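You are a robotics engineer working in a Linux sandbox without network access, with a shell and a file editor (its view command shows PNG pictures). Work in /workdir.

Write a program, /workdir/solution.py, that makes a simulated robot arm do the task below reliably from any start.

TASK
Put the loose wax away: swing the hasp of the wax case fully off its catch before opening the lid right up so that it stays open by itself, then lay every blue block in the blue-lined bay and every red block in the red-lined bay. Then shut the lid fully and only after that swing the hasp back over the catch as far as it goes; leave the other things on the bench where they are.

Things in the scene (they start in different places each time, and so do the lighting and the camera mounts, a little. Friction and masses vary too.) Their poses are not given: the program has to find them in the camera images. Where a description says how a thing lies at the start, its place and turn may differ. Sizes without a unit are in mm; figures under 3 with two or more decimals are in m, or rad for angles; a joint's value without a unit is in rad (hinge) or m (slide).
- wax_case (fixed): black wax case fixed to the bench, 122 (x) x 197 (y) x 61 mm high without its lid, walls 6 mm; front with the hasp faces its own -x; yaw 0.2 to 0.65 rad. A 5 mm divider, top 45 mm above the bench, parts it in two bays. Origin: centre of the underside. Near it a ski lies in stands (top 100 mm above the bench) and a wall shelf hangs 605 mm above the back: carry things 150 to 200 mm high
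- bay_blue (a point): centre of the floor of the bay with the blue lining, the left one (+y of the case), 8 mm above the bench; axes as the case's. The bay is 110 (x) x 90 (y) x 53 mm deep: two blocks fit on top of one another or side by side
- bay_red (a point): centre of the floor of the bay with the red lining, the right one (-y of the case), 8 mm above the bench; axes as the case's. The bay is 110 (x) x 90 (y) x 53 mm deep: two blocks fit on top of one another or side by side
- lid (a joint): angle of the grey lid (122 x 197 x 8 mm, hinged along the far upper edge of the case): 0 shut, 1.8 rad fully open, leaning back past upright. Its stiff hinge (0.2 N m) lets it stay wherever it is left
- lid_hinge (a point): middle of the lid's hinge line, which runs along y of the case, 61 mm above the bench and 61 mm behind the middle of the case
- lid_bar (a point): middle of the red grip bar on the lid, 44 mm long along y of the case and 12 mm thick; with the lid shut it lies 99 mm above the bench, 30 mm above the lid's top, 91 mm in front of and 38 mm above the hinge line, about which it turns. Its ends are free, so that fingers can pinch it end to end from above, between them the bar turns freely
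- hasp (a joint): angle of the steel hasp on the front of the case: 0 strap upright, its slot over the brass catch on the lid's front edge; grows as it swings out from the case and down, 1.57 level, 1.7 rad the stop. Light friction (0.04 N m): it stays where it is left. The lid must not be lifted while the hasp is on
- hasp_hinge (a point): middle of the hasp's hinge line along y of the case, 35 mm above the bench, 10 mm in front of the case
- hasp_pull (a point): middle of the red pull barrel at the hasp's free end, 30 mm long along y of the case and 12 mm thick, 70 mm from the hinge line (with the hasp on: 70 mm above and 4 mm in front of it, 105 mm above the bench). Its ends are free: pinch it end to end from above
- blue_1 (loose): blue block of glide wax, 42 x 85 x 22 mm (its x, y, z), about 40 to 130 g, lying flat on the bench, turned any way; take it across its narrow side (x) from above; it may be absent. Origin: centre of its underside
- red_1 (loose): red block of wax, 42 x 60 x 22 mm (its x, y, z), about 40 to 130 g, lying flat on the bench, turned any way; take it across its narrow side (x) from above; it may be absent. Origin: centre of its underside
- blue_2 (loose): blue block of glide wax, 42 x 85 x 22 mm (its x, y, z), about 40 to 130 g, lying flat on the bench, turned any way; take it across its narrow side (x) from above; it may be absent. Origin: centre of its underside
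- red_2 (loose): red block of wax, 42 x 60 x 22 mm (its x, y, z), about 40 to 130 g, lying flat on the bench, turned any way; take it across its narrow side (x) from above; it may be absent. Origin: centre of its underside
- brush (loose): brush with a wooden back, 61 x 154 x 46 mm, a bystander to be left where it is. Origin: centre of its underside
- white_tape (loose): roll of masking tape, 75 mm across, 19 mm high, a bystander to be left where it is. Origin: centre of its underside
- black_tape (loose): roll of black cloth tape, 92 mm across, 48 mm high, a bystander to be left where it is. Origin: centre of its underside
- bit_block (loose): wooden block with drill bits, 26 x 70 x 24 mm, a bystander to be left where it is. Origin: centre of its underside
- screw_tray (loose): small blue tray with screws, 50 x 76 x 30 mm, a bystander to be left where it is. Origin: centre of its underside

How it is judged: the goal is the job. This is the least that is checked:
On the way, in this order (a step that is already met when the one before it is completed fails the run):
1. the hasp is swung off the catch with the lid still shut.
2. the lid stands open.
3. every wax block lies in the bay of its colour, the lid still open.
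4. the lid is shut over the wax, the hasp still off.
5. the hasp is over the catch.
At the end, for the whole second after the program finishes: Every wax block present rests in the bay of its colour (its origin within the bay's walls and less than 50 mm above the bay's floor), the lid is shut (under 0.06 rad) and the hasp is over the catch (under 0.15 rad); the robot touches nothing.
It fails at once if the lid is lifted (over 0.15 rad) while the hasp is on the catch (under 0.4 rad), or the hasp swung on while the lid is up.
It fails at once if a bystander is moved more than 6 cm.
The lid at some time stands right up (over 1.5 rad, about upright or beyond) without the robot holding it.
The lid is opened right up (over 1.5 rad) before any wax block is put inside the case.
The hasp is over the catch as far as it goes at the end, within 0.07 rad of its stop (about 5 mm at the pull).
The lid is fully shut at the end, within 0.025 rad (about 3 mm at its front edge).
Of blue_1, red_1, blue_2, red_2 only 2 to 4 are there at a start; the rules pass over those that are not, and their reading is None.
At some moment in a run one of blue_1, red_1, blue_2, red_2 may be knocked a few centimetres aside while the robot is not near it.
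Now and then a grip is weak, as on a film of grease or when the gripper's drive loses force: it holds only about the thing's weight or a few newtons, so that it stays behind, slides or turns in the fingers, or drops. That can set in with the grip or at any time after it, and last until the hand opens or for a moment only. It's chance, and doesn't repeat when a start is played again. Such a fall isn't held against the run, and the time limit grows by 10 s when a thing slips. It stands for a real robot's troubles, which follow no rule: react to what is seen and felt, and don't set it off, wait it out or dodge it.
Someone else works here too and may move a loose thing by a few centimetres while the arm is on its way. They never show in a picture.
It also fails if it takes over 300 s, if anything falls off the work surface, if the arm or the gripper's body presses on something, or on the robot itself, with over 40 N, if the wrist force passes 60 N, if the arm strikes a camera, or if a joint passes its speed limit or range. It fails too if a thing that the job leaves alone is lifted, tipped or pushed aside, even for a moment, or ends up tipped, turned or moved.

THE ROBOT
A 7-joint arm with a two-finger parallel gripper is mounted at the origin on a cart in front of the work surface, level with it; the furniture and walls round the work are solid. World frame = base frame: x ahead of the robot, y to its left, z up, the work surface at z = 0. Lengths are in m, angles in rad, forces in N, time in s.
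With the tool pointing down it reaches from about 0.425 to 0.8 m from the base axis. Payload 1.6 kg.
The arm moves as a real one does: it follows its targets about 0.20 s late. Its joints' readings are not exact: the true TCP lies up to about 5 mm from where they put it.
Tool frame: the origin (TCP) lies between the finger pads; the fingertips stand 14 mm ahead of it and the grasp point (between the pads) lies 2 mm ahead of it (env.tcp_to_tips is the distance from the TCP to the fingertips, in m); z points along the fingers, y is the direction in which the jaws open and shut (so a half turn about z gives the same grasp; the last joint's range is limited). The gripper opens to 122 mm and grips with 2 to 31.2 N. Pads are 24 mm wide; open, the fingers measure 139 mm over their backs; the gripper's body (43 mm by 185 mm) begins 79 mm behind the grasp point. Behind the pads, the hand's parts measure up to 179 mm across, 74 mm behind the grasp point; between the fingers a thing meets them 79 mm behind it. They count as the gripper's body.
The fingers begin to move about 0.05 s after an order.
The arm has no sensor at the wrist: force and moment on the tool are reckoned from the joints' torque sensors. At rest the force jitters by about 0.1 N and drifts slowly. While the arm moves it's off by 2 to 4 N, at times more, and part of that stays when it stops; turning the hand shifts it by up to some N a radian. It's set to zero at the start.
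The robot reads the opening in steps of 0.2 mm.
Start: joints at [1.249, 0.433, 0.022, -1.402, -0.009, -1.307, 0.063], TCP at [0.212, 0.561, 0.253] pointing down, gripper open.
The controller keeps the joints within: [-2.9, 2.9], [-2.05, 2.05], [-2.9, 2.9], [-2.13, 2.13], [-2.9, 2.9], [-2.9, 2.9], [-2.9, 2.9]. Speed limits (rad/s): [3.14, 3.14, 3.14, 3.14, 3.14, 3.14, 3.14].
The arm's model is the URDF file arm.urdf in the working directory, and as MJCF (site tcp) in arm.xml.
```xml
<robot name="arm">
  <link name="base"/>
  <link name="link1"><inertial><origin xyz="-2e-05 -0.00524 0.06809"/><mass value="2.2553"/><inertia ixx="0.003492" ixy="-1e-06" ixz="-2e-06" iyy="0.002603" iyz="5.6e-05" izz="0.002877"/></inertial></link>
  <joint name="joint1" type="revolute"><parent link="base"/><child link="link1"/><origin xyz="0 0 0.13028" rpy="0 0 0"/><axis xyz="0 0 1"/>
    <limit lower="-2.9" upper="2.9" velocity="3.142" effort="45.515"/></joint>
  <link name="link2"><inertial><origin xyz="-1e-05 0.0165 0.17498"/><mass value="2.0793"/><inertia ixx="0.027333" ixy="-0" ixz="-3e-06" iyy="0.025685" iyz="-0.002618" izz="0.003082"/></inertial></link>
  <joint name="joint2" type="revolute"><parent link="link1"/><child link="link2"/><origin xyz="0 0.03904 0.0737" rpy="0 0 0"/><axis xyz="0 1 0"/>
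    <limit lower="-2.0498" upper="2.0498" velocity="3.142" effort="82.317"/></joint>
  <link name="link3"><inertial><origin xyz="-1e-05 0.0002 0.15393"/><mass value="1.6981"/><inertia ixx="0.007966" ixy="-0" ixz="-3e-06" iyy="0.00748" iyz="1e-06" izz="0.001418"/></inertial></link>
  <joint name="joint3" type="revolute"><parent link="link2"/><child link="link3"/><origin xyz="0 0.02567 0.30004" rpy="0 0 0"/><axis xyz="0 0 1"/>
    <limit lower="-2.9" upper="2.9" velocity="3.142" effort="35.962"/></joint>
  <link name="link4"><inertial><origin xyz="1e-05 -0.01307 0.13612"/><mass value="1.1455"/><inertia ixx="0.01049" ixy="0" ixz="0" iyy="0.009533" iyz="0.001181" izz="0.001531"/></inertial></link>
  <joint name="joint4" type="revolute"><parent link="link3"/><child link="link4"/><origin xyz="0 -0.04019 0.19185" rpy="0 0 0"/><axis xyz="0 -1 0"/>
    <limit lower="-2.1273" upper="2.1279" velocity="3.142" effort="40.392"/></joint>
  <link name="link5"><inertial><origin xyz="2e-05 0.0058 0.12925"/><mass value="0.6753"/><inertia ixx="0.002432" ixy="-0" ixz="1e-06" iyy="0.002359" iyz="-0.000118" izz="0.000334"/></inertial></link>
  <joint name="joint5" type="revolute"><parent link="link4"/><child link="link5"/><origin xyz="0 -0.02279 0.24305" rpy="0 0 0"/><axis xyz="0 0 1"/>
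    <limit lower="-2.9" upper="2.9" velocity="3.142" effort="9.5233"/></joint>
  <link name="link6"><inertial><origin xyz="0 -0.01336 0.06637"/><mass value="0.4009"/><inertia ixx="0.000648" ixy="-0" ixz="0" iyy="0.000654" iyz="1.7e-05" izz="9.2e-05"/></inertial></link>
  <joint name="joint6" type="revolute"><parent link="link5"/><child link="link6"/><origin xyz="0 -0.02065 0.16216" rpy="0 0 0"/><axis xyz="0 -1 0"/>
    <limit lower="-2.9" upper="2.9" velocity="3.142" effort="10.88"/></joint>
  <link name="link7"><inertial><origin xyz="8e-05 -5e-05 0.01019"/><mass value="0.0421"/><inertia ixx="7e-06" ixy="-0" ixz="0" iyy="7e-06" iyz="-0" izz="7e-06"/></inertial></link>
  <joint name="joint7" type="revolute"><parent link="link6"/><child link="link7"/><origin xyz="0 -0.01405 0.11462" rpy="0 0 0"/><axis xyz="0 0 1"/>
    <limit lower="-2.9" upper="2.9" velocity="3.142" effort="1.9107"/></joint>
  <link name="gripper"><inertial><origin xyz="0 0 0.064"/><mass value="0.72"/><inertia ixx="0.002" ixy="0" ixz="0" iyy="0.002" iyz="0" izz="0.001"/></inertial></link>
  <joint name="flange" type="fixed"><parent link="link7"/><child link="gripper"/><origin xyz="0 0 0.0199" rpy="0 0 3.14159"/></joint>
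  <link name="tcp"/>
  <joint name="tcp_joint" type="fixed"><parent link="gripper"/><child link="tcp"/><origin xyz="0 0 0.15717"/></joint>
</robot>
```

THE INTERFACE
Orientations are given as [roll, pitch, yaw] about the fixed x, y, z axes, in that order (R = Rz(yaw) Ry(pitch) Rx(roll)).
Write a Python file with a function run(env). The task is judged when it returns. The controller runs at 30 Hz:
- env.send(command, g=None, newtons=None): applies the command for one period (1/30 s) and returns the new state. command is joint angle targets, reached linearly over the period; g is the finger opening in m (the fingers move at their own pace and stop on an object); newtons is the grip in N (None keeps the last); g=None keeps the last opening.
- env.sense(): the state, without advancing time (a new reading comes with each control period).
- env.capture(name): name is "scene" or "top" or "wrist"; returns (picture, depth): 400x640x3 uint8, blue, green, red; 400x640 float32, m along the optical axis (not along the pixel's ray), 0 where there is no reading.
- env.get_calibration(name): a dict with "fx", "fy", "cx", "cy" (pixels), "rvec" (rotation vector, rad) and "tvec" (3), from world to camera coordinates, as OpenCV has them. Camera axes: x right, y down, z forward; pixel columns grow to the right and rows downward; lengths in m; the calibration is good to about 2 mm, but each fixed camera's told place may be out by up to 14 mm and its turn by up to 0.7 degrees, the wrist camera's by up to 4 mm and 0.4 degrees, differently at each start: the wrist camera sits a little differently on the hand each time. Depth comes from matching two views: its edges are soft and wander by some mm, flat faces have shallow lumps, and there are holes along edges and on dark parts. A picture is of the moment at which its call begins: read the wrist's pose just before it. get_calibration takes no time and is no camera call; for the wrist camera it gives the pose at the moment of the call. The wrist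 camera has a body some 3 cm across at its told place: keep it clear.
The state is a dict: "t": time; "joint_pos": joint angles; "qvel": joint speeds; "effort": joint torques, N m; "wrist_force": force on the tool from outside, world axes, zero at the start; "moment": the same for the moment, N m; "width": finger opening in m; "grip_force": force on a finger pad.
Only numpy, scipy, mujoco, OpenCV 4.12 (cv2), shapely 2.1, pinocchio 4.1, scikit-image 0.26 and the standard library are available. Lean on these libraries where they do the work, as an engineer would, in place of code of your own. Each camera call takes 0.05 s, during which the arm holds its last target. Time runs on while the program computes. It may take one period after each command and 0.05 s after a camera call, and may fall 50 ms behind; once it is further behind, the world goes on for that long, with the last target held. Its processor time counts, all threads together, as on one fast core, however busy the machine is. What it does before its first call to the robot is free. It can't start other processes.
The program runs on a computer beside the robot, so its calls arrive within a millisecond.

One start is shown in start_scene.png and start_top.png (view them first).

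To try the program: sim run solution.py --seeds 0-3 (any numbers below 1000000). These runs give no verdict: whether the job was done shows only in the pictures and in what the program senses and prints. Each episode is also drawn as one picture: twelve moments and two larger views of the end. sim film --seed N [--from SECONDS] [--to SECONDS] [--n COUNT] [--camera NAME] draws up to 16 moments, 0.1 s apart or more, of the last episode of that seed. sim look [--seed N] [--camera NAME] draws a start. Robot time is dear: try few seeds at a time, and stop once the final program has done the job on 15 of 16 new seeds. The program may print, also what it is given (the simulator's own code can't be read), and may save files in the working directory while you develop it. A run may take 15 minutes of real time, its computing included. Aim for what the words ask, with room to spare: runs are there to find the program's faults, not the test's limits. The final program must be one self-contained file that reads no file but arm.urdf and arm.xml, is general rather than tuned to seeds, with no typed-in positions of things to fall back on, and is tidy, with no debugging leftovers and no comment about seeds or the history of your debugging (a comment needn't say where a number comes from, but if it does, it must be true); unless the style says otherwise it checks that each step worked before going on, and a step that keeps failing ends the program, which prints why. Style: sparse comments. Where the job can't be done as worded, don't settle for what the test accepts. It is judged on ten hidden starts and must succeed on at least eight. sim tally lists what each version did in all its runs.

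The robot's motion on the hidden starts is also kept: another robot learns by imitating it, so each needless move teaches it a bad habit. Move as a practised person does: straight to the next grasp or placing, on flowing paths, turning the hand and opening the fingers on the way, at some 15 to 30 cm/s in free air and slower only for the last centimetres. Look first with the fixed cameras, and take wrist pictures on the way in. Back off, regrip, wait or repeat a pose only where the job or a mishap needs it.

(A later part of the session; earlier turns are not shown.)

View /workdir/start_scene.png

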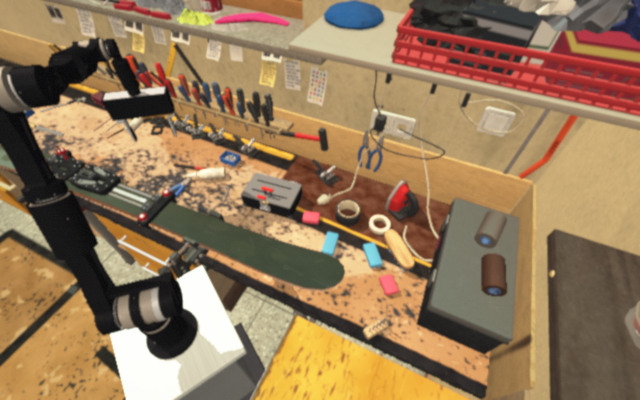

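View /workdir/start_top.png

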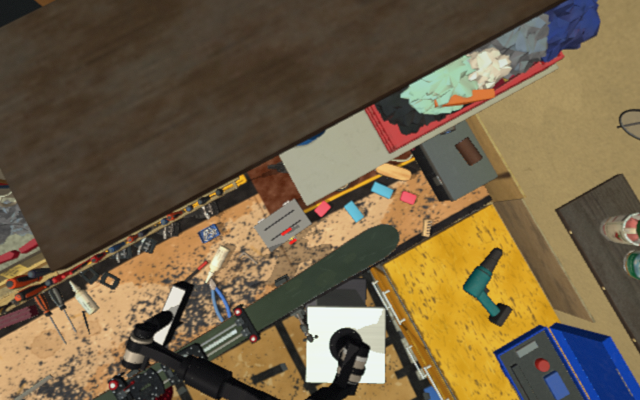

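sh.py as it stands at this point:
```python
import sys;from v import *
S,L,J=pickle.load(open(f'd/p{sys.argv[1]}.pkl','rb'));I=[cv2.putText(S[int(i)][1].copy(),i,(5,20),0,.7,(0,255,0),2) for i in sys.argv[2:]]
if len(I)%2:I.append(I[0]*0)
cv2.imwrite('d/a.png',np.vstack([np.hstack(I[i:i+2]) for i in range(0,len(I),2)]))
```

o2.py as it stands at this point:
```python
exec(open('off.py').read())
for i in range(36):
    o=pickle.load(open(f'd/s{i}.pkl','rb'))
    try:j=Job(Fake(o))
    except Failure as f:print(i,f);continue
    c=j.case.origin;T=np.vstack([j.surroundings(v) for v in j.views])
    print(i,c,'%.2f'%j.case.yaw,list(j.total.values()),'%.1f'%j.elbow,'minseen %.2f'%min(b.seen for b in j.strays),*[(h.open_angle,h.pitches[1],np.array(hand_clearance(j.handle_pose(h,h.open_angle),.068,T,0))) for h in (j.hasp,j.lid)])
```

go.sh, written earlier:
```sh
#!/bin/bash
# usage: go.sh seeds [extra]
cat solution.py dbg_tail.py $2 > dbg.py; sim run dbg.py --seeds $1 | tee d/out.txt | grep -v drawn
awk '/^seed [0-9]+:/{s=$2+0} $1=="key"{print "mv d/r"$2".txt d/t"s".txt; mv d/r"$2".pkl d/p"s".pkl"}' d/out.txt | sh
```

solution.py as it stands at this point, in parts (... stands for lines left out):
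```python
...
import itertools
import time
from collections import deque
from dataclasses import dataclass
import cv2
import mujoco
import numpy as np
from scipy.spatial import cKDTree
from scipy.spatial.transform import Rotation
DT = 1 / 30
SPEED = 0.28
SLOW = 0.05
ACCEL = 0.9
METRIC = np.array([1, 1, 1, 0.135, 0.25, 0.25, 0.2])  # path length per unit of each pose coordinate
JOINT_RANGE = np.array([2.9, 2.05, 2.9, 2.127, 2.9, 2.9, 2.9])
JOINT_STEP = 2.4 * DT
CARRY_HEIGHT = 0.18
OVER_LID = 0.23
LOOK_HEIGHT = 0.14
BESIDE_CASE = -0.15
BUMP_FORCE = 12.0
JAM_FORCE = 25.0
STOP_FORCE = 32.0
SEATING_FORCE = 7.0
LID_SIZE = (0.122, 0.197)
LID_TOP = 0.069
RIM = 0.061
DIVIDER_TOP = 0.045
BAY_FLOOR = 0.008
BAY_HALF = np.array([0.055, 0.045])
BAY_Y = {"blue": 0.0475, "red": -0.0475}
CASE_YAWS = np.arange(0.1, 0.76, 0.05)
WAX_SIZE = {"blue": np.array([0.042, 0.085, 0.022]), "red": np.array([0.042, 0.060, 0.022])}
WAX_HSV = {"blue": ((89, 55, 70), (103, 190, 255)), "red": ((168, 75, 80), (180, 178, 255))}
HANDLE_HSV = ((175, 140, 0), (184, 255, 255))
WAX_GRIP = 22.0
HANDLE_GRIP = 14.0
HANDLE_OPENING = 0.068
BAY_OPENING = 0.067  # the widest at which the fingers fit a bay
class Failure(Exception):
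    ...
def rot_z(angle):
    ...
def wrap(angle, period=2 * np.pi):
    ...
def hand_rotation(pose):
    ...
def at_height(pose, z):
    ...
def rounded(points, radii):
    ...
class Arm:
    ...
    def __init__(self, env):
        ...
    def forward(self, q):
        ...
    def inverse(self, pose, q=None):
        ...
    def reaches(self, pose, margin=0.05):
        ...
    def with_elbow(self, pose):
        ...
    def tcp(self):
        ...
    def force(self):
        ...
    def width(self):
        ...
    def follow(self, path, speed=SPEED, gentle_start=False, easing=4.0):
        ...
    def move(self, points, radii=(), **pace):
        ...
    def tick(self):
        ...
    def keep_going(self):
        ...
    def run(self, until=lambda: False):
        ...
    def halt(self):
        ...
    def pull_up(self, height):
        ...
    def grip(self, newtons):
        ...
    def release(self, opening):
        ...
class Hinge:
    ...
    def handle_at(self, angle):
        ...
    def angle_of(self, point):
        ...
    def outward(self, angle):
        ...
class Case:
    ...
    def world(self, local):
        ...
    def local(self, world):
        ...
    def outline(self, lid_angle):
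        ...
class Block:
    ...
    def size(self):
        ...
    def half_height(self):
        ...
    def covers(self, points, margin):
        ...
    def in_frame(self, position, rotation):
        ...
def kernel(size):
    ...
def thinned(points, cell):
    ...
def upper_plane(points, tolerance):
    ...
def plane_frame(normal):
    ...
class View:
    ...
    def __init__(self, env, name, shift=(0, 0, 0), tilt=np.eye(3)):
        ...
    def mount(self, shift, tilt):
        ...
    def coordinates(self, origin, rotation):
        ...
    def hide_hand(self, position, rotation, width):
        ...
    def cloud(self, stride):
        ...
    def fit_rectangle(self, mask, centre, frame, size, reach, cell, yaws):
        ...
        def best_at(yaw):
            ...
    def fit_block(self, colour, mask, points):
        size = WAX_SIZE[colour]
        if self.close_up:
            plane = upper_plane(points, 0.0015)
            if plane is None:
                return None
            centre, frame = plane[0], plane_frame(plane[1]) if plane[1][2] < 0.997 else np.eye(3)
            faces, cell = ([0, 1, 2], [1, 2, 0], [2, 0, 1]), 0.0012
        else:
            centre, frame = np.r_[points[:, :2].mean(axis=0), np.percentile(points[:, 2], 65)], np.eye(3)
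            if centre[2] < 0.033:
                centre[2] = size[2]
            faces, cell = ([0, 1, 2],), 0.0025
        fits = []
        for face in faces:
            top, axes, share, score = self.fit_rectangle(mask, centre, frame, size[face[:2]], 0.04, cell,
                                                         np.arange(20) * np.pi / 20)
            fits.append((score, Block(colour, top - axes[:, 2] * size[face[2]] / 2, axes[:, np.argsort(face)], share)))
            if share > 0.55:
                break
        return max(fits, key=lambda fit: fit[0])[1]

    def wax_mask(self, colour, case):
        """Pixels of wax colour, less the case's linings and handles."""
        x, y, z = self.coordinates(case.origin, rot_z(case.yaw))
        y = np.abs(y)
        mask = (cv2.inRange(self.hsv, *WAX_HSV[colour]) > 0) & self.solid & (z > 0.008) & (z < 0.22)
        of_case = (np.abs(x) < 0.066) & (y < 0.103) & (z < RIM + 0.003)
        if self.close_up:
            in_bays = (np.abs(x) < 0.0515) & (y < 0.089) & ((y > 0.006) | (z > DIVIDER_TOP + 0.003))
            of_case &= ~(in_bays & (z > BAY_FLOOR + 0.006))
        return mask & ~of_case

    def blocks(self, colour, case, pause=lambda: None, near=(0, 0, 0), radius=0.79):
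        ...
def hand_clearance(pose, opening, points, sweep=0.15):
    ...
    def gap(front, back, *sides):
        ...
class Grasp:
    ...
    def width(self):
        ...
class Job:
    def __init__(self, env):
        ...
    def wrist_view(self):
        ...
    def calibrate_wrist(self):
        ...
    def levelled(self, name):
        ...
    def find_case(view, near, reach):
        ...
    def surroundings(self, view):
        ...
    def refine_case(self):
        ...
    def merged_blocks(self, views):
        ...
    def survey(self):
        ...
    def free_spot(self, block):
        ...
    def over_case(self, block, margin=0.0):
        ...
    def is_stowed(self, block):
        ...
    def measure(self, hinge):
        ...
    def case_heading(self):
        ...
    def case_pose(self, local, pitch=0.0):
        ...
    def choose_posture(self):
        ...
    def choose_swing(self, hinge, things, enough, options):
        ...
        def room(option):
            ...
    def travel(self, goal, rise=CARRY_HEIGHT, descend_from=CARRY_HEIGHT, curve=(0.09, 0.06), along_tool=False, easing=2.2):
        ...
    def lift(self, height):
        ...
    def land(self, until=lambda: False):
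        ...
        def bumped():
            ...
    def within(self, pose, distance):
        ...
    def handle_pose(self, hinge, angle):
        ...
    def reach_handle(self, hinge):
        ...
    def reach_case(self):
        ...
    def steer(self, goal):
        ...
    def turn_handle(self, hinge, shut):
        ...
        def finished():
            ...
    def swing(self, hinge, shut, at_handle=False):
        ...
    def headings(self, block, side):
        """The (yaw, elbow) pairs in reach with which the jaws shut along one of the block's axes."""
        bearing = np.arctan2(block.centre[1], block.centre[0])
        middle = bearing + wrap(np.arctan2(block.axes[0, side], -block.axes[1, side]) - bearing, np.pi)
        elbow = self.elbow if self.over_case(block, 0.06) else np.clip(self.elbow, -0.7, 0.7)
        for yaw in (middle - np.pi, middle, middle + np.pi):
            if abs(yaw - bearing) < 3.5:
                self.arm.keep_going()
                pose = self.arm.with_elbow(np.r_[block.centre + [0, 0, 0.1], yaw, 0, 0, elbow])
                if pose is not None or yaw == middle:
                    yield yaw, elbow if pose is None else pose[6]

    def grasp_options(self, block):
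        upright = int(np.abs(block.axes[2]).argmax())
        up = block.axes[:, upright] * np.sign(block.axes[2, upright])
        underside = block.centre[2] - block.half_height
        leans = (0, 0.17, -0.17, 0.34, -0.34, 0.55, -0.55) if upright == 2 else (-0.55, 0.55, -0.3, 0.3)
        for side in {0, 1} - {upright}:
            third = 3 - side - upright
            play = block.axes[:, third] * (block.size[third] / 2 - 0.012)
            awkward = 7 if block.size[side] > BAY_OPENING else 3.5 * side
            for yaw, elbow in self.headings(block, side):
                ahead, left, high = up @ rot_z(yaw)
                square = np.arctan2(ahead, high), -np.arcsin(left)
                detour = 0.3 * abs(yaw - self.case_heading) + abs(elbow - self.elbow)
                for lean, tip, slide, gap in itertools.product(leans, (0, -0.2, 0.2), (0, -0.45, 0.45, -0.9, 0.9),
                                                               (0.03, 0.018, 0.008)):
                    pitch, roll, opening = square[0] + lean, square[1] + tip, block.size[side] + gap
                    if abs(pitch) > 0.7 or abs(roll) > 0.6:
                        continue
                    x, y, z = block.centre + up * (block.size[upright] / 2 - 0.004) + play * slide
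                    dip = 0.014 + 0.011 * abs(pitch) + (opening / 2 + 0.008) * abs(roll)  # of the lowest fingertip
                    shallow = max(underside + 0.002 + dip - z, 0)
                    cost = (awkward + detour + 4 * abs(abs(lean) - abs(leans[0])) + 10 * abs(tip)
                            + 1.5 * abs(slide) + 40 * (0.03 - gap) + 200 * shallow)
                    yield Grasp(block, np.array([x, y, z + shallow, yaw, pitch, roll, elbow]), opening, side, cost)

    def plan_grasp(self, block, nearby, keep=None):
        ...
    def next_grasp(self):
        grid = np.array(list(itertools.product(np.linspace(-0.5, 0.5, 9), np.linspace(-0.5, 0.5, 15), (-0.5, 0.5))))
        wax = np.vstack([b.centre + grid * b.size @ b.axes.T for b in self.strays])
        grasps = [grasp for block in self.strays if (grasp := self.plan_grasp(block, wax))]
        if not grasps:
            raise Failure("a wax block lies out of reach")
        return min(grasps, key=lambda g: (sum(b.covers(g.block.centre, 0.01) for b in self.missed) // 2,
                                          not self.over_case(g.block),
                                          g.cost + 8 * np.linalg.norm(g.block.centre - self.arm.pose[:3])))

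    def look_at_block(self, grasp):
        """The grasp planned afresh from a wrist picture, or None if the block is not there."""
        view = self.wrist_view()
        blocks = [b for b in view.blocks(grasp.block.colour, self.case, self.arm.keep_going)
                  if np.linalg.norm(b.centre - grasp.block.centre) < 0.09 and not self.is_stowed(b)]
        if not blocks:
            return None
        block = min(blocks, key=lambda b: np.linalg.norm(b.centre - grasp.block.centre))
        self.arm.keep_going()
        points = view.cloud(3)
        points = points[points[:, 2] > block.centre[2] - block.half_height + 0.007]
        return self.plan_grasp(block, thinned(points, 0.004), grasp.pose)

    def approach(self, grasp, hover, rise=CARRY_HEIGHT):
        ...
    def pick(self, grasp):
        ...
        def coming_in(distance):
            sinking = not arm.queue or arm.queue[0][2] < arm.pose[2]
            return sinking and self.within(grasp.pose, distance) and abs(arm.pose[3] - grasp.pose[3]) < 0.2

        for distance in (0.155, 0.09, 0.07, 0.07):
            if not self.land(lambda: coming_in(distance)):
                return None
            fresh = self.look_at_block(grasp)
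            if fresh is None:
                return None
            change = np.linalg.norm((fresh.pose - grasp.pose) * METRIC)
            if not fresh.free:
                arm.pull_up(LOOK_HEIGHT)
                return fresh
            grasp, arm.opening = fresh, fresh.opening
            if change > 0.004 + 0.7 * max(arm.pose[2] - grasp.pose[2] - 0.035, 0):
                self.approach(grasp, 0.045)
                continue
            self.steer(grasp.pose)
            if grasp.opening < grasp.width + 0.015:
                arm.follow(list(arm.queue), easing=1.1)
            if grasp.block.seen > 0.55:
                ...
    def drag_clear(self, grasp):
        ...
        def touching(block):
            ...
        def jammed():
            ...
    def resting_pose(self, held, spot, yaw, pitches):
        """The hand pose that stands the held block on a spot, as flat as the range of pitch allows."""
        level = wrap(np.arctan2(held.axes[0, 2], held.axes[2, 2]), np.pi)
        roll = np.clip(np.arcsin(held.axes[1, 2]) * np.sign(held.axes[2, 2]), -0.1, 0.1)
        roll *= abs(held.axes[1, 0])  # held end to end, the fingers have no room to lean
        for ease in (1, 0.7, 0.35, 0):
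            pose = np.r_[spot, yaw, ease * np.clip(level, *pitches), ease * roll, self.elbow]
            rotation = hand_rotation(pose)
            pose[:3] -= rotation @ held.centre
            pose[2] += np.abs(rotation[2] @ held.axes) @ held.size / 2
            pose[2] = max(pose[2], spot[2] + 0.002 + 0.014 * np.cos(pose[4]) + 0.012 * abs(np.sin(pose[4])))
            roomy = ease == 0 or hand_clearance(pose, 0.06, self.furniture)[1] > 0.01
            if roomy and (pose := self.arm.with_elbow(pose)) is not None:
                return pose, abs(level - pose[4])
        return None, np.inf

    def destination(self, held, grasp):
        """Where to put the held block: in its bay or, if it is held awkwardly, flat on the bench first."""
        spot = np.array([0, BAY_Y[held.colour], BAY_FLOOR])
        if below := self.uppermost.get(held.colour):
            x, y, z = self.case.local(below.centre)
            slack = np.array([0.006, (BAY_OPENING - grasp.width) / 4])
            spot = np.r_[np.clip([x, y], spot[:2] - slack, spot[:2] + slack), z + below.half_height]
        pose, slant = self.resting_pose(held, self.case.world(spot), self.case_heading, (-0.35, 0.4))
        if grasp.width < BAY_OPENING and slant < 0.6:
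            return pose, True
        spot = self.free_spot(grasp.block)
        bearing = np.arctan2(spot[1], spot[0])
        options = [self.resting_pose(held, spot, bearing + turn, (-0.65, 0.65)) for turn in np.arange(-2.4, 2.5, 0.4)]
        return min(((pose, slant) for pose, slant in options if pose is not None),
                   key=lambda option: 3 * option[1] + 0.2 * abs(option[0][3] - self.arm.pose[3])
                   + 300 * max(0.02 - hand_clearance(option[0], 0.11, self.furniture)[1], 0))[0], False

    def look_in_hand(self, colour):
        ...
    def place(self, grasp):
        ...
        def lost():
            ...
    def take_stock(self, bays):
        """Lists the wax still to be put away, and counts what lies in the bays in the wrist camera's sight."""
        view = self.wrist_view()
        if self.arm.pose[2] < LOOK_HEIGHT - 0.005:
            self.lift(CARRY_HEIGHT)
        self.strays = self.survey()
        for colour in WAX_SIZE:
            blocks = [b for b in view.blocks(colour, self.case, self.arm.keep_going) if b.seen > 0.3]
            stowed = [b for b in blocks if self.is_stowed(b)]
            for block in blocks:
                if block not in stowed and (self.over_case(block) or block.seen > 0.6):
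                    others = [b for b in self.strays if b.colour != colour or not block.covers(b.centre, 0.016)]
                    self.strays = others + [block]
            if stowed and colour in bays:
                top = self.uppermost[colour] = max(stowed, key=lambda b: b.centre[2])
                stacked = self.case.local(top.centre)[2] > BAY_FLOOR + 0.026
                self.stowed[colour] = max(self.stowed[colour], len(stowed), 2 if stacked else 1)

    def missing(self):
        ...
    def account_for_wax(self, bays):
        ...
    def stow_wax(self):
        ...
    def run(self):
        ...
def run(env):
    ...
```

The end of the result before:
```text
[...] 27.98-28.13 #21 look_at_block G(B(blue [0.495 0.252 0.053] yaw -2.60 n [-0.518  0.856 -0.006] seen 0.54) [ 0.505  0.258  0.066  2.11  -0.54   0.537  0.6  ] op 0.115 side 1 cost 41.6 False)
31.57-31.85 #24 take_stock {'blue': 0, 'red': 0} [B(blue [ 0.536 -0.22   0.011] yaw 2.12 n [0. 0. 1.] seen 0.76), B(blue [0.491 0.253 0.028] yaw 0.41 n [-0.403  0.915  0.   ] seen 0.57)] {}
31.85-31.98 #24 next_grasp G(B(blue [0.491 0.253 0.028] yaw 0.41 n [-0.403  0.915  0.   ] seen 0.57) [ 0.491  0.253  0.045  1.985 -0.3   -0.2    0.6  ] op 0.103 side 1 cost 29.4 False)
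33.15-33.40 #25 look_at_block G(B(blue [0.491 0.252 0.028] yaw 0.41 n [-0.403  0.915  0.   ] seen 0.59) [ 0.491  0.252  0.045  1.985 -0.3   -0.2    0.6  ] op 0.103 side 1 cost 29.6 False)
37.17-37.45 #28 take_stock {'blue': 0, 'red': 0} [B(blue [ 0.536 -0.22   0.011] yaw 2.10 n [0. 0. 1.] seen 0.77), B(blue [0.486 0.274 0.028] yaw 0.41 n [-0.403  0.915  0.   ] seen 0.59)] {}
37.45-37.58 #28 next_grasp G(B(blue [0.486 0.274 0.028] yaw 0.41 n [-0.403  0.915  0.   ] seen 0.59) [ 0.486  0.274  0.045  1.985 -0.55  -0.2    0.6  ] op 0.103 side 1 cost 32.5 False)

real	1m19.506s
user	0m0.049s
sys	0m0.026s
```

```bash
cd /workdir; sed -n '8,40p' d/t31.txt | cut -c1-230; python sh.py 31 14 18 22 26
```

View /workdir/d/a.png

```text
16.30-16.43 #11 next_grasp G(B(blue [0.551 0.295 0.028] yaw 0.41 n [-0.403  0.915  0.   ] seen 0.62) [ 0.551  0.295  0.045  1.985 -0.55   0.     0.6  ] op 0.115 side 1 cost 39.6 False)
17.77-18.02 #12 look_at_block G(B(blue [0.552 0.294 0.028] yaw 0.41 n [-0.403  0.915  0.   ] seen 0.61) [ 0.552  0.294  0.045  1.985 -0.55   0.     0.6  ] op 0.115 side 1 cost 39.8 False)
22.08-22.37 #15 take_stock {'blue': 0, 'red': 0} [B(red [ 0.604 -0.224  0.011] yaw 2.55 n [0. 0. 1.] seen 0.56), B(blue [0.548 0.271 0.028] yaw 0.41 n [-0.403  0.915  0.   ] seen 0.56)] {}
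22.37-22.50 #15 next_grasp G(B(blue [0.548 0.271 0.028] yaw 0.41 n [-0.403  0.915  0.   ] seen 0.56) [ 0.548  0.271  0.045  1.985  0.55  -0.2    0.6  ] op 0.103 side 1 cost 35.9 False)
23.67-23.92 #16 look_at_block G(B(blue [0.547 0.271 0.028] yaw 0.43 n [-0.42   0.907  0.   ] seen 0.56) [ 0.547  0.271  0.045  2.004  0.55  -0.2    0.6  ] op 0.103 side 1 cost 35.3 False)
27.48-27.77 #19 take_stock {'blue': 0, 'red': 0} [B(red [ 0.604 -0.225  0.011] yaw 2.59 n [0. 0. 1.] seen 0.48), B(blue [0.547 0.27  0.028] yaw 0.43 n [-0.42   0.907  0.   ] seen 0.57)] {}
27.77-27.90 #19 next_grasp G(B(blue [0.547 0.27  0.028] yaw 0.43 n [-0.42   0.907  0.   ] seen 0.57) [ 0.547  0.27   0.045  2.004  0.55  -0.2    0.6  ] op 0.103 side 1 cost 34.9 False)
29.03-29.28 #20 look_at_block G(B(blue [0.547 0.27  0.028] yaw 0.41 n [-0.403  0.915  0.   ] seen 0.57) [ 0.547  0.27   0.045  1.985  0.55  -0.2    0.6  ] op 0.103 side 1 cost 35.4 False)
32.82-33.10 #23 take_stock {'blue': 0, 'red': 0} [B(red [ 0.604 -0.224  0.011] yaw 2.57 n [0. 0. 1.] seen 0.59), B(blue [0.549 0.267 0.028] yaw 0.41 n [-0.403  0.915  0.   ] seen 0.57)] {}
33.10-33.23 #23 next_grasp G(B(red [ 0.604 -0.224  0.011] yaw 2.57 n [0. 0. 1.] seen 0.59) [ 0.604 -0.224  0.018  2.57   0.     0.     0.6  ] op 0.072 side 0 cost 0.3 True)
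35.53-35.65 #24 look_at_block G(B(red [ 0.603 -0.225  0.011] yaw 2.59 n [0. 0. 1.] seen 0.65) [ 0.603 -0.225  0.018  2.595  0.     0.     0.6  ] op 0.072 side 0 cost 0.3 True)
39.45-39.53 #25 look_in_hand B(red [ 0.    -0.001  0.008] yaw 0.00 n [-0.004 -0.004 -1.   ] seen 1.00)
41.20-41.28 #26 look_in_hand B(red [-0.    -0.001  0.007] yaw 0.02 n [ 0. -0. -1.] seen 1.00)
36.88-42.45 #26 place True
42.45-42.73 #29 take_stock {'blue': 0, 'red': 0} [B(red [0.561 0.27  0.06 ] yaw -2.75 n [0. 0. 1.] seen 0.67)] {}
44.23-44.52 #32 take_stock {'blue': 0, 'red': 0} [B(red [0.561 0.271 0.06 ] yaw -2.75 n [0. 0. 1.] seen 0.64)] {}
46.18-46.47 #35 take_stock {'blue': 0, 'red': 0} [B(blue [0.549 0.264 0.028] yaw 0.41 n [-0.403  0.915  0.   ] seen 0.66), B(red [0.585 0.238 0.028] yaw 0.43 n [-0.42   0.907  0.   ] seen 0.33)] {}
46.47-46.70 #35 next_grasp G(B(red [0.585 0.238 0.028] yaw 0.43 n [-0.42   0.907  0.   ] seen 0.33) [ 0.585  0.238  0.045  2.004 -0.55   0.     0.6  ] op 0.090 side 1 cost 28.9 False)
48.17-48.42 #36 look_at_block G(B(red [0.587 0.238 0.028] yaw 0.37 n [-0.362  0.932  0.   ] seen 0.36) [ 0.587  0.238  0.045  1.942 -0.55   0.     0.6  ] op 0.090 side 1 cost 29.0 False)
52.78-53.07 #39 take_stock {'blue': 0, 'red': 0} [B(blue [0.545 0.275 0.028] yaw 0.40 n [-0.386  0.923  0.   ] seen 0.61)] {}
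54.27-54.55 #42 take_stock {'blue': 0, 'red': 1} [B(blue [0.544 0.276 0.028] yaw 0.39 n [-0.38   0.925  0.   ] seen 0.59)] {'red': array([-0.006, -0.056,  0.029])}
54.55-54.65 #42 next_grasp G(B(blue [0.544 0.276 0.028] yaw 0.39 n [-0.38   0.925  0.   ] seen 0.59) [ 0.544  0.276  0.045  1.96  -0.55  -0.2    0.6  ] op 0.103 side 1 cost 35.0 False)
55.82-56.07 #43 look_at_block G(B(blue [0.544 0.275 0.028] yaw 0.40 n [-0.386  0.923  0.   ] seen 0.59) [ 0.544  0.275  0.045  1.967 -0.55  -0.2    0.6  ] op 0.103 side 1 cost 35.1 False)
59.73-60.02 #46 take_stock {'blue': 0, 'red': 1} [B(blue [0.542 0.27  0.028] yaw 0.39 n [-0.38   0.925  0.   ] seen 0.63)] {'red': array([-0.006, -0.056,  0.029])}
60.02-60.12 #46 next_grasp G(B(blue [0.542 0.27  0.028] yaw 0.39 n [-0.38   0.925  0.   ] seen 0.63) [ 0.542  0.27   0.045  1.96   0.3   -0.2    0.6  ] op 0.103 side 1 cost 31.4 False)
```

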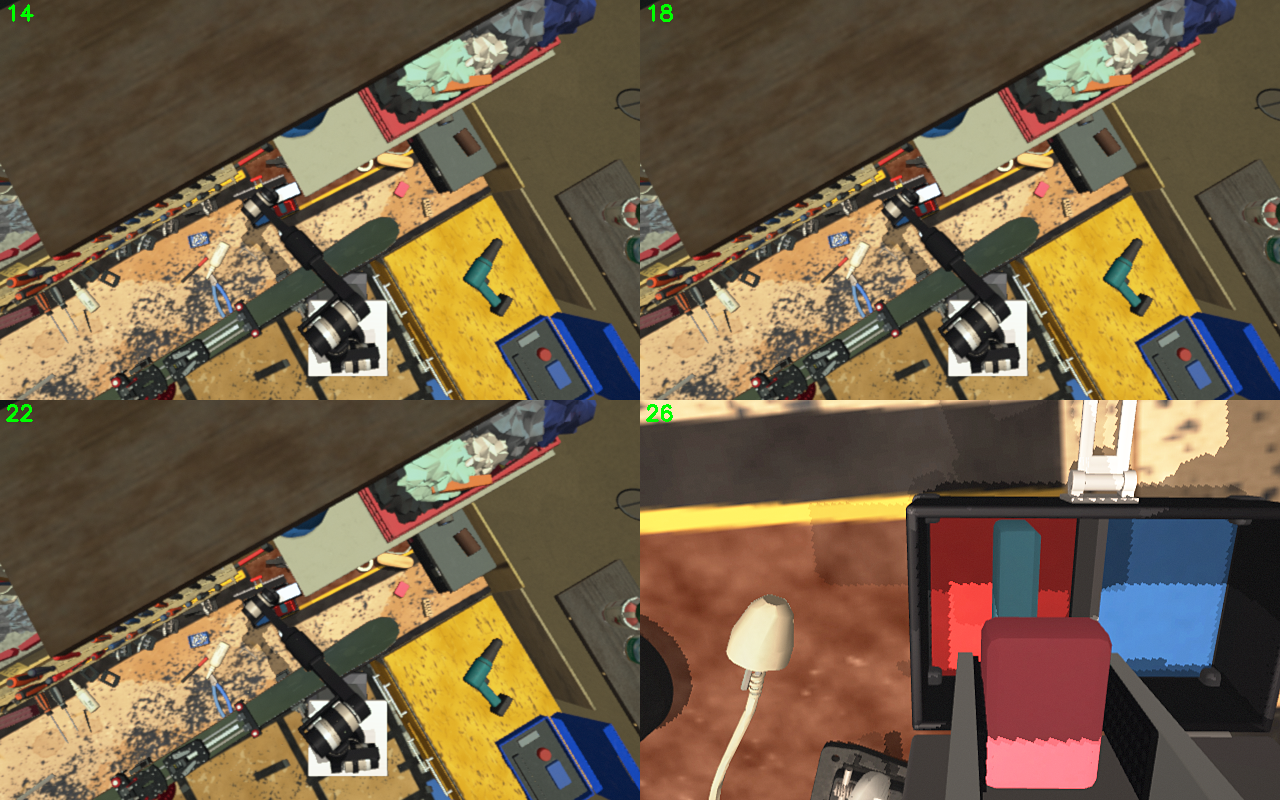

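```bash
cd /workdir; python - <<'E'
exec(open('ed.py').read())
R('''        leans = (0, 0.17, -0.17, 0.34, -0.34, 0.55, -0.55) if upright == 2 else (-0.55, 0.55, -0.3, 0.3)
        for side in {0, 1} - {upright}:
            third = 3 - side - upright
''','''        for side in {0, 1, 2} - {upright}:
            third = 3 - side - upright
            # A block on its edge is taken with the hand leaning, so that it can be laid flat.
            leans = (0.55, -0.55, 0.3, -0.3) if third == 2 else (0, 0.17, -0.17, 0.34, -0.34, 0.55, -0.55)
''')
R("else 3.5 * side","else (0, 3.5, 14)[side]")
B("        level = wrap(np.arctan2(held","        for ease in",'''        on_edge = abs(held.axes[1, 2]) > 0.7
        up = held.axes[:, np.abs(held.axes[2]).argmax() if on_edge else 2]
        level = wrap(np.arctan2(up[0], up[2]), np.pi)
        roll = np.clip(np.arcsin(up[1]) * np.sign(up[2]), -0.1, 0.1)
        roll *= abs(held.axes[1, 0])  # held end to end, the fingers have no room to lean
''')
R("if grasp.width < BAY_OPENING and slant","if grasp.side != 2 and grasp.width < BAY_OPENING and slant")
B("        return min(grasps, key=","    def look_at_block",'''
        def order(grasp):
            misses = sum(block.covers(grasp.block.centre, 0.01) for block in self.missed)
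            effort = grasp.cost + 8 * np.linalg.norm(grasp.block.centre - self.arm.pose[:3])
            return not self.over_case(grasp.block), misses // 2, effort

        return min(grasps, key=order)

''')
W()
E
time ./go.sh 30,31 inj.py; grep -h "look_\|stock" d/t30.txt d/t31.txt | cut -c1-210
```

```text
seed 30: ran (30.7 s, 0.08 s of it while the program computed)
  peaks (forces smoothed over 0.04 s; joint_speed as a share of its limit): {'wrist_N': 9.24, 'joint_speed': 0.56}
  printed:
    drop at -0.07
    hasp at 1.518 rad
    lid at 1.800 rad
    dropped at 16.05 [-0.023 -0.064  0.184]
    the blue block has slipped out of the fingers
    the blue block has shifted in the fingers
    STOPPED a blue block is nowhere to be seen
    key 117805
seed 31: ran (45.63 s)
  peaks (forces smoothed over 0.04 s; joint_speed as a share of its limit): {'wrist_N': 10.25, 'joint_speed': 0.63}; upsets: ['blue_1 was moved 18 mm at 10.9 s']
  printed:
    drop at -0.1
    hasp at 1.541 rad
    lid at 1.660 rad
    dropped at 14.8167 [-0.029 -0.096  0.183]
    the blue block has slipped out of the fingers
    in the case: 1 blue, 1 red
    lid at -0.008 rad
    hasp at -0.022 rad
    DONE
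    key 125009
2 run
12.13-12.28 #8 look_at_block G(B(blue [ 0.572 -0.073  0.01 ] yaw -2.61 n [0. 0. 1.] seen 0.77) [ 0.572 -0.073  0.017  0.528  0.     0.     0.6  ] op 0.072 side 0 cost 1.0 True)
16.42-16.50 #9 look_in_hand None
17.17-17.45 #12 take_stock {'blue': 0, 'red': 0} [B(blue [ 0.536 -0.22   0.011] yaw 2.12 n [0. 0. 1.] seen 0.76), B(blue [0.527 0.28  0.052] yaw 2.16 n [-0.509  0.838 -0.197] seen 0.60)] {}
18.08-18.33 #13 look_at_block G(B(blue [0.529 0.278 0.051] yaw 2.08 n [-0.501  0.859 -0.111] seen 0.60) [ 0.527  0.281  0.089  3.67  -0.002  0.111  0.75 ] op 0.052 side 2 cost 14.4 True)
20.80-20.88 #14 look_in_hand B(blue [0.    0.002 0.039] yaw -1.60 n [-0.075  0.994 -0.081] seen 1.00)
22.75-23.03 #17 take_stock {'blue': 0, 'red': 0} [B(blue [ 0.536 -0.221  0.011] yaw 2.12 n [0. 0. 1.] seen 0.73)] {}
24.83-25.12 #20 take_stock {'blue': 0, 'red': 0} [B(blue [ 0.536 -0.22   0.011] yaw 2.12 n [0. 0. 1.] seen 0.75)] {}
26.82-27.10 #23 take_stock {'blue': 0, 'red': 0} [B(blue [ 0.535 -0.22   0.011] yaw 2.10 n [0. 0. 1.] seen 0.73)] {}
29.03-29.32 #26 take_stock {'blue': 0, 'red': 0} [B(blue [ 0.536 -0.22   0.011] yaw 2.10 n [0. 0. 1.] seen 0.72)] {}
11.63-11.75 #8 look_at_block G(B(blue [0.581 0.066 0.01 ] yaw -2.32 n [0. 0. 1.] seen 0.76) [0.581 0.066 0.017 0.823 0.    0.    0.6  ] op 0.072 side 0 cost 1.0 True)
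16.05-16.33 #11 take_stock {'blue': 0, 'red': 0} [B(red [ 0.604 -0.224  0.011] yaw 2.57 n [0. 0. 1.] seen 0.57), B(blue [0.551 0.264 0.018] yaw -2.28 n [0. 0. 1.] seen 0.76)] {}
19.97-20.08 #12 look_at_block G(B(blue [0.552 0.261 0.019] yaw -2.28 n [0. 0. 1.] seen 0.74) [ 0.552  0.261  0.026 -2.281  0.     0.     0.1  ] op 0.050 side 0 cost 3.8 True)
22.38-22.47 #13 look_in_hand B(blue [-0.    -0.001  0.008] yaw 0.01 n [ 0.01   0.003 -1.   ] seen 1.00)
26.67-26.95 #16 take_stock {'blue': 1, 'red': 0} [B(red [ 0.604 -0.224  0.011] yaw 2.55 n [0. 0. 1.] seen 0.55)] {'blue': array([0.001, 0.046, 0.018])}
29.78-29.90 #17 look_at_block G(B(red [ 0.603 -0.224  0.011] yaw 2.59 n [0. 0. 1.] seen 0.67) [ 0.603 -0.224  0.018  2.595  0.     0.     0.6  ] op 0.072 side 0 cost 0.4 True)
33.70-33.78 #18 look_in_hand B(red [-0.    -0.002  0.008] yaw -0.00 n [-0.004 -0.004 -1.   ] seen 1.00)
34.98-35.27 #21 take_stock {'blue': 1, 'red': 1} [] {'blue': array([0.001, 0.046, 0.018]), 'red': array([ 0.002, -0.049,  0.018])}

real	0m45.416s
user	0m0.054s
sys	0m0.018s
```

```bash
cd /workdir; python sh.py 30 15 16 19 20
```

View /workdir/d/a.png

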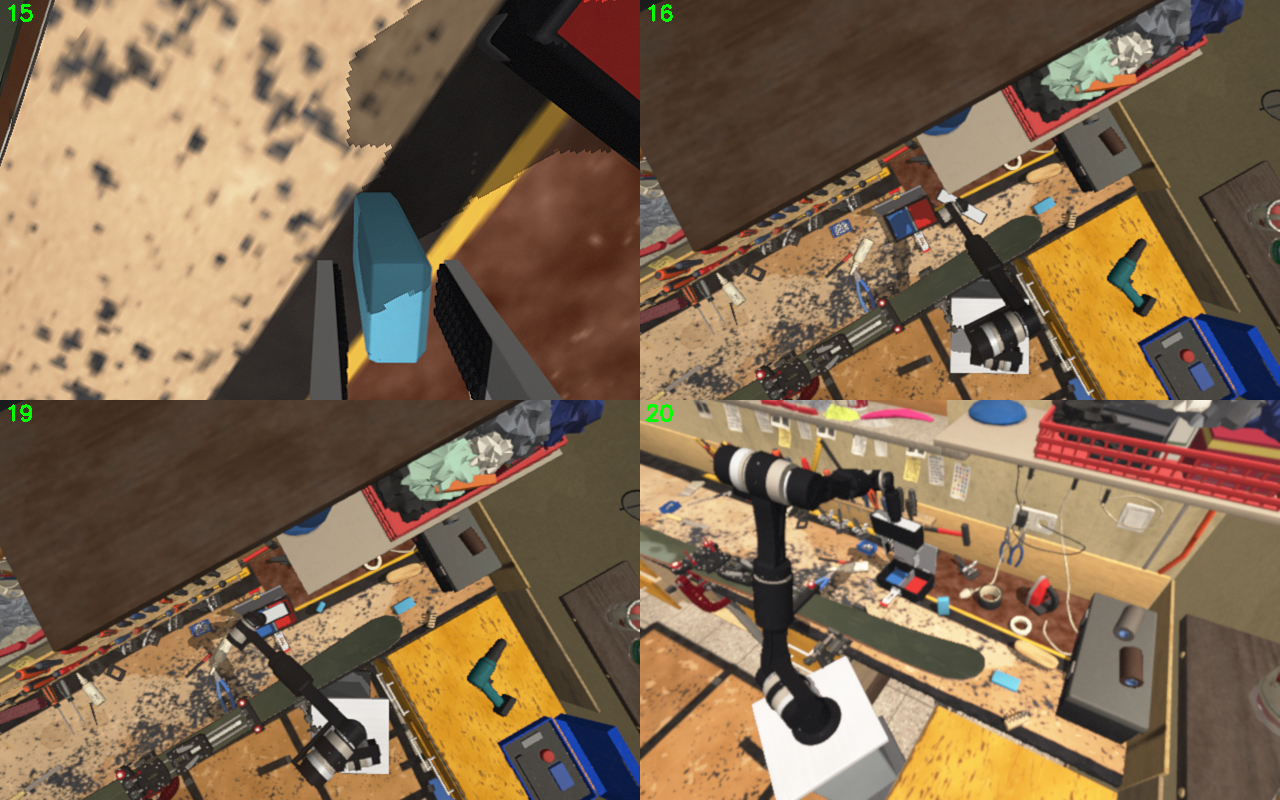

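```bash
cd /workdir; python - <<'E'
exec(open('ed.py').read())
R("or block.seen > 0.6)","or block.seen > 0.45)");R("grasp.block.seen > 0.55","grasp.block.seen > 0.5")
R("abs(yaw - bearing) < 3.5","abs(yaw - bearing) < 3.8")
R("& self.solid & (z > 0.008) & (z < 0.22)\n","& (z > 0.008) & (z < 0.22)\n")
R("        if self.close_up:\n            in_bays","        if self.close_up:\n            mask &= self.solid\n            in_bays")
W()
E
cat > o3.py <<'E'
exec(open('off.py').read())
for f in sys.argv[1:]:
    try:S,L,J=pickle.load(open(f'd/p{f}.pkl','rb'))
    except Exception: continue
    case=Case(J[0],J[1]);out=[]
    for i,(n,img,dep,c,s) in enumerate(S):
        if n=='wrist':continue
        v=View(Fake({n:(img,dep,c)}),n,*J[3][n]);bs=[b for col in WAX_SIZE for b in v.blocks(col,case)]
        out.append(f'{i}{n[0]}:'+''.join(b.colour[0] for b in bs))
        if f=='30' and i in(19,20):print(i,_f(bs))
    print(f,*out)
E
python o3.py 30 31 19 8 9 24 14 18 35 28 10 4; python o2.py | awk '{print $1,$7,$8,$9,$11,$12}' | tr '\n' ';'
```

```text
19 [B(blue [ 0.536 -0.22   0.011] yaw 2.12 n [0. 0. 1.] seen 0.75)]
20 [B(blue [ 0.529 -0.22   0.011] yaw 2.10 n [0. 0. 1.] seen 0.75), B(blue [0.523 0.127 0.053] yaw -2.22 n [0. 0. 1.] seen -0.12)]
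30 1t:bb 2s:bb 6t:bb 7s:bb 11t:b 12s:bb 16t:b 17s:bb 19t:b 20s:bb 22t:b 23s:bb 25t:b 26s:bb
31 1t:br 2s:br 6t:br 7s:br 10t:r 11s:r 15t:r 16s:r 20t: 21s:
19 1t:br 2s:br 6t:br 7s:br 10t:r 11s:r 15t:r 16s:r 21t: 22s:
8 1t:rr 2s:bbr 6t:rr 7s:bbr 12t:r 13s:bb 17t:br 18s:br 22t:b 23s:b 29t: 30s:
9 1t:bbrr 2s:bbrr 6t:bbrr 7s:bbrr 12t:brr 13s:brr 17t:rr 18s:rr 22t:r 23s:r 27t: 28s:r 32t: 33s:
24 1t:bbrr 2s:bbrr 6t:bbrr 7s:bbrr 11t:brr 12s:brr 16t:bbr 17s:bbr 21t:br 22s:br 26t:r 27s:r 32t: 33s:
14 1t:bbr 2s:bbr 6t:bbr 7s:bbr 11t:br 12s:br 16t:b 17s:b 21t: 22s:
18 1t:br 2s:br 6t:br 7s:br 11t:b 12s:b 17t: 18s:
35 1t:rr 2s:rr 6t:rr 7s:rr 11t:r 12s:r 16t: 17s:
28 1t:rr 2s:rr 6t:rr 7s:rr 11t:r 12s:r 14t:r 15s:r 19t: 20s:
10 1t:br 2s:br 6t:br 7s:br 11t:r 12s:r 17t:r 18s:r 23t: 24s:
4 1t:rr 2s:rr 6t:rr 7s:rr 11t:r 12s:r 14t:r 15s:r 19t: 20s:
0 [1, 2] 0.0 0.61 (1.55,;1 [1, 1] -0.9 0.55 (1.55,;2 [2, 2] 0.1 0.62 (1.55,;3 [2, 0] -1.0 0.68 (1.42,;4 [0, 2] 0.0 0.56 (1.55,;5 [2, 0] 0.3 0.69 (1.55,;6 [2, 1] 0.3 0.63 (1.55,;7 [2, 0] 0.2 0.72 (1.55,;8 [2, 2] 0.6 0.48 (1.55,;9 [2, 2] 0.8 0.53 (1.55,;10 [1, 1] 0.0 0.59 (1.55,;11 [2, 2] 0.1 0.65 (1.55,;12 [2, 2] 0.2 0.60 (1.55,;13 [2, 1] 0.1 0.61 (1.55,;14 [2, 1] -0.9 0.78 (1.55,;15 [2, 2] 0.0 0.62 (1.55,;16 [2, 2] 0.5 0.67 (1.55,;17 [2, 1] 0.5 0.52 (1.55,;18 [1, 1] 0.0 0.67 (1.55,;19 [1, 1] 0.0 0.61 (1.55,;20 [2, 2] 0.7 0.70 (1.55,;21 [2, 2] 0.0 0.61 (1.55,;22 [2, 2] 0.6 0.54 (1.55,;23 [1, 1] 0.0 0.75 (1.55,;24 [2, 2] 0.6 0.61 (1.55,;25 [2, 2] 0.6 0.54 (1.55,;26 [2, 2] 0.7 0.53 (1.55,;27 [2, 1] 0.6 0.56 (1.55,;28 [0, 2] 0.0 0.63 (1.55,;29 [1, 2] 0.2 0.59 (1.55,;30 [2, 0] 0.6 0.77 (1.55,;31 [1, 1] 0.7 0.49 (1.55,;32 [1, 1] 0.2 0.76 (1.55,;33 [1, 1] 0.3 0.60 (1.55,;34 [2, 2] 0.8 0.60 (1.55,;35 [0, 2] -0.8 0.61 (1.55,;
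```

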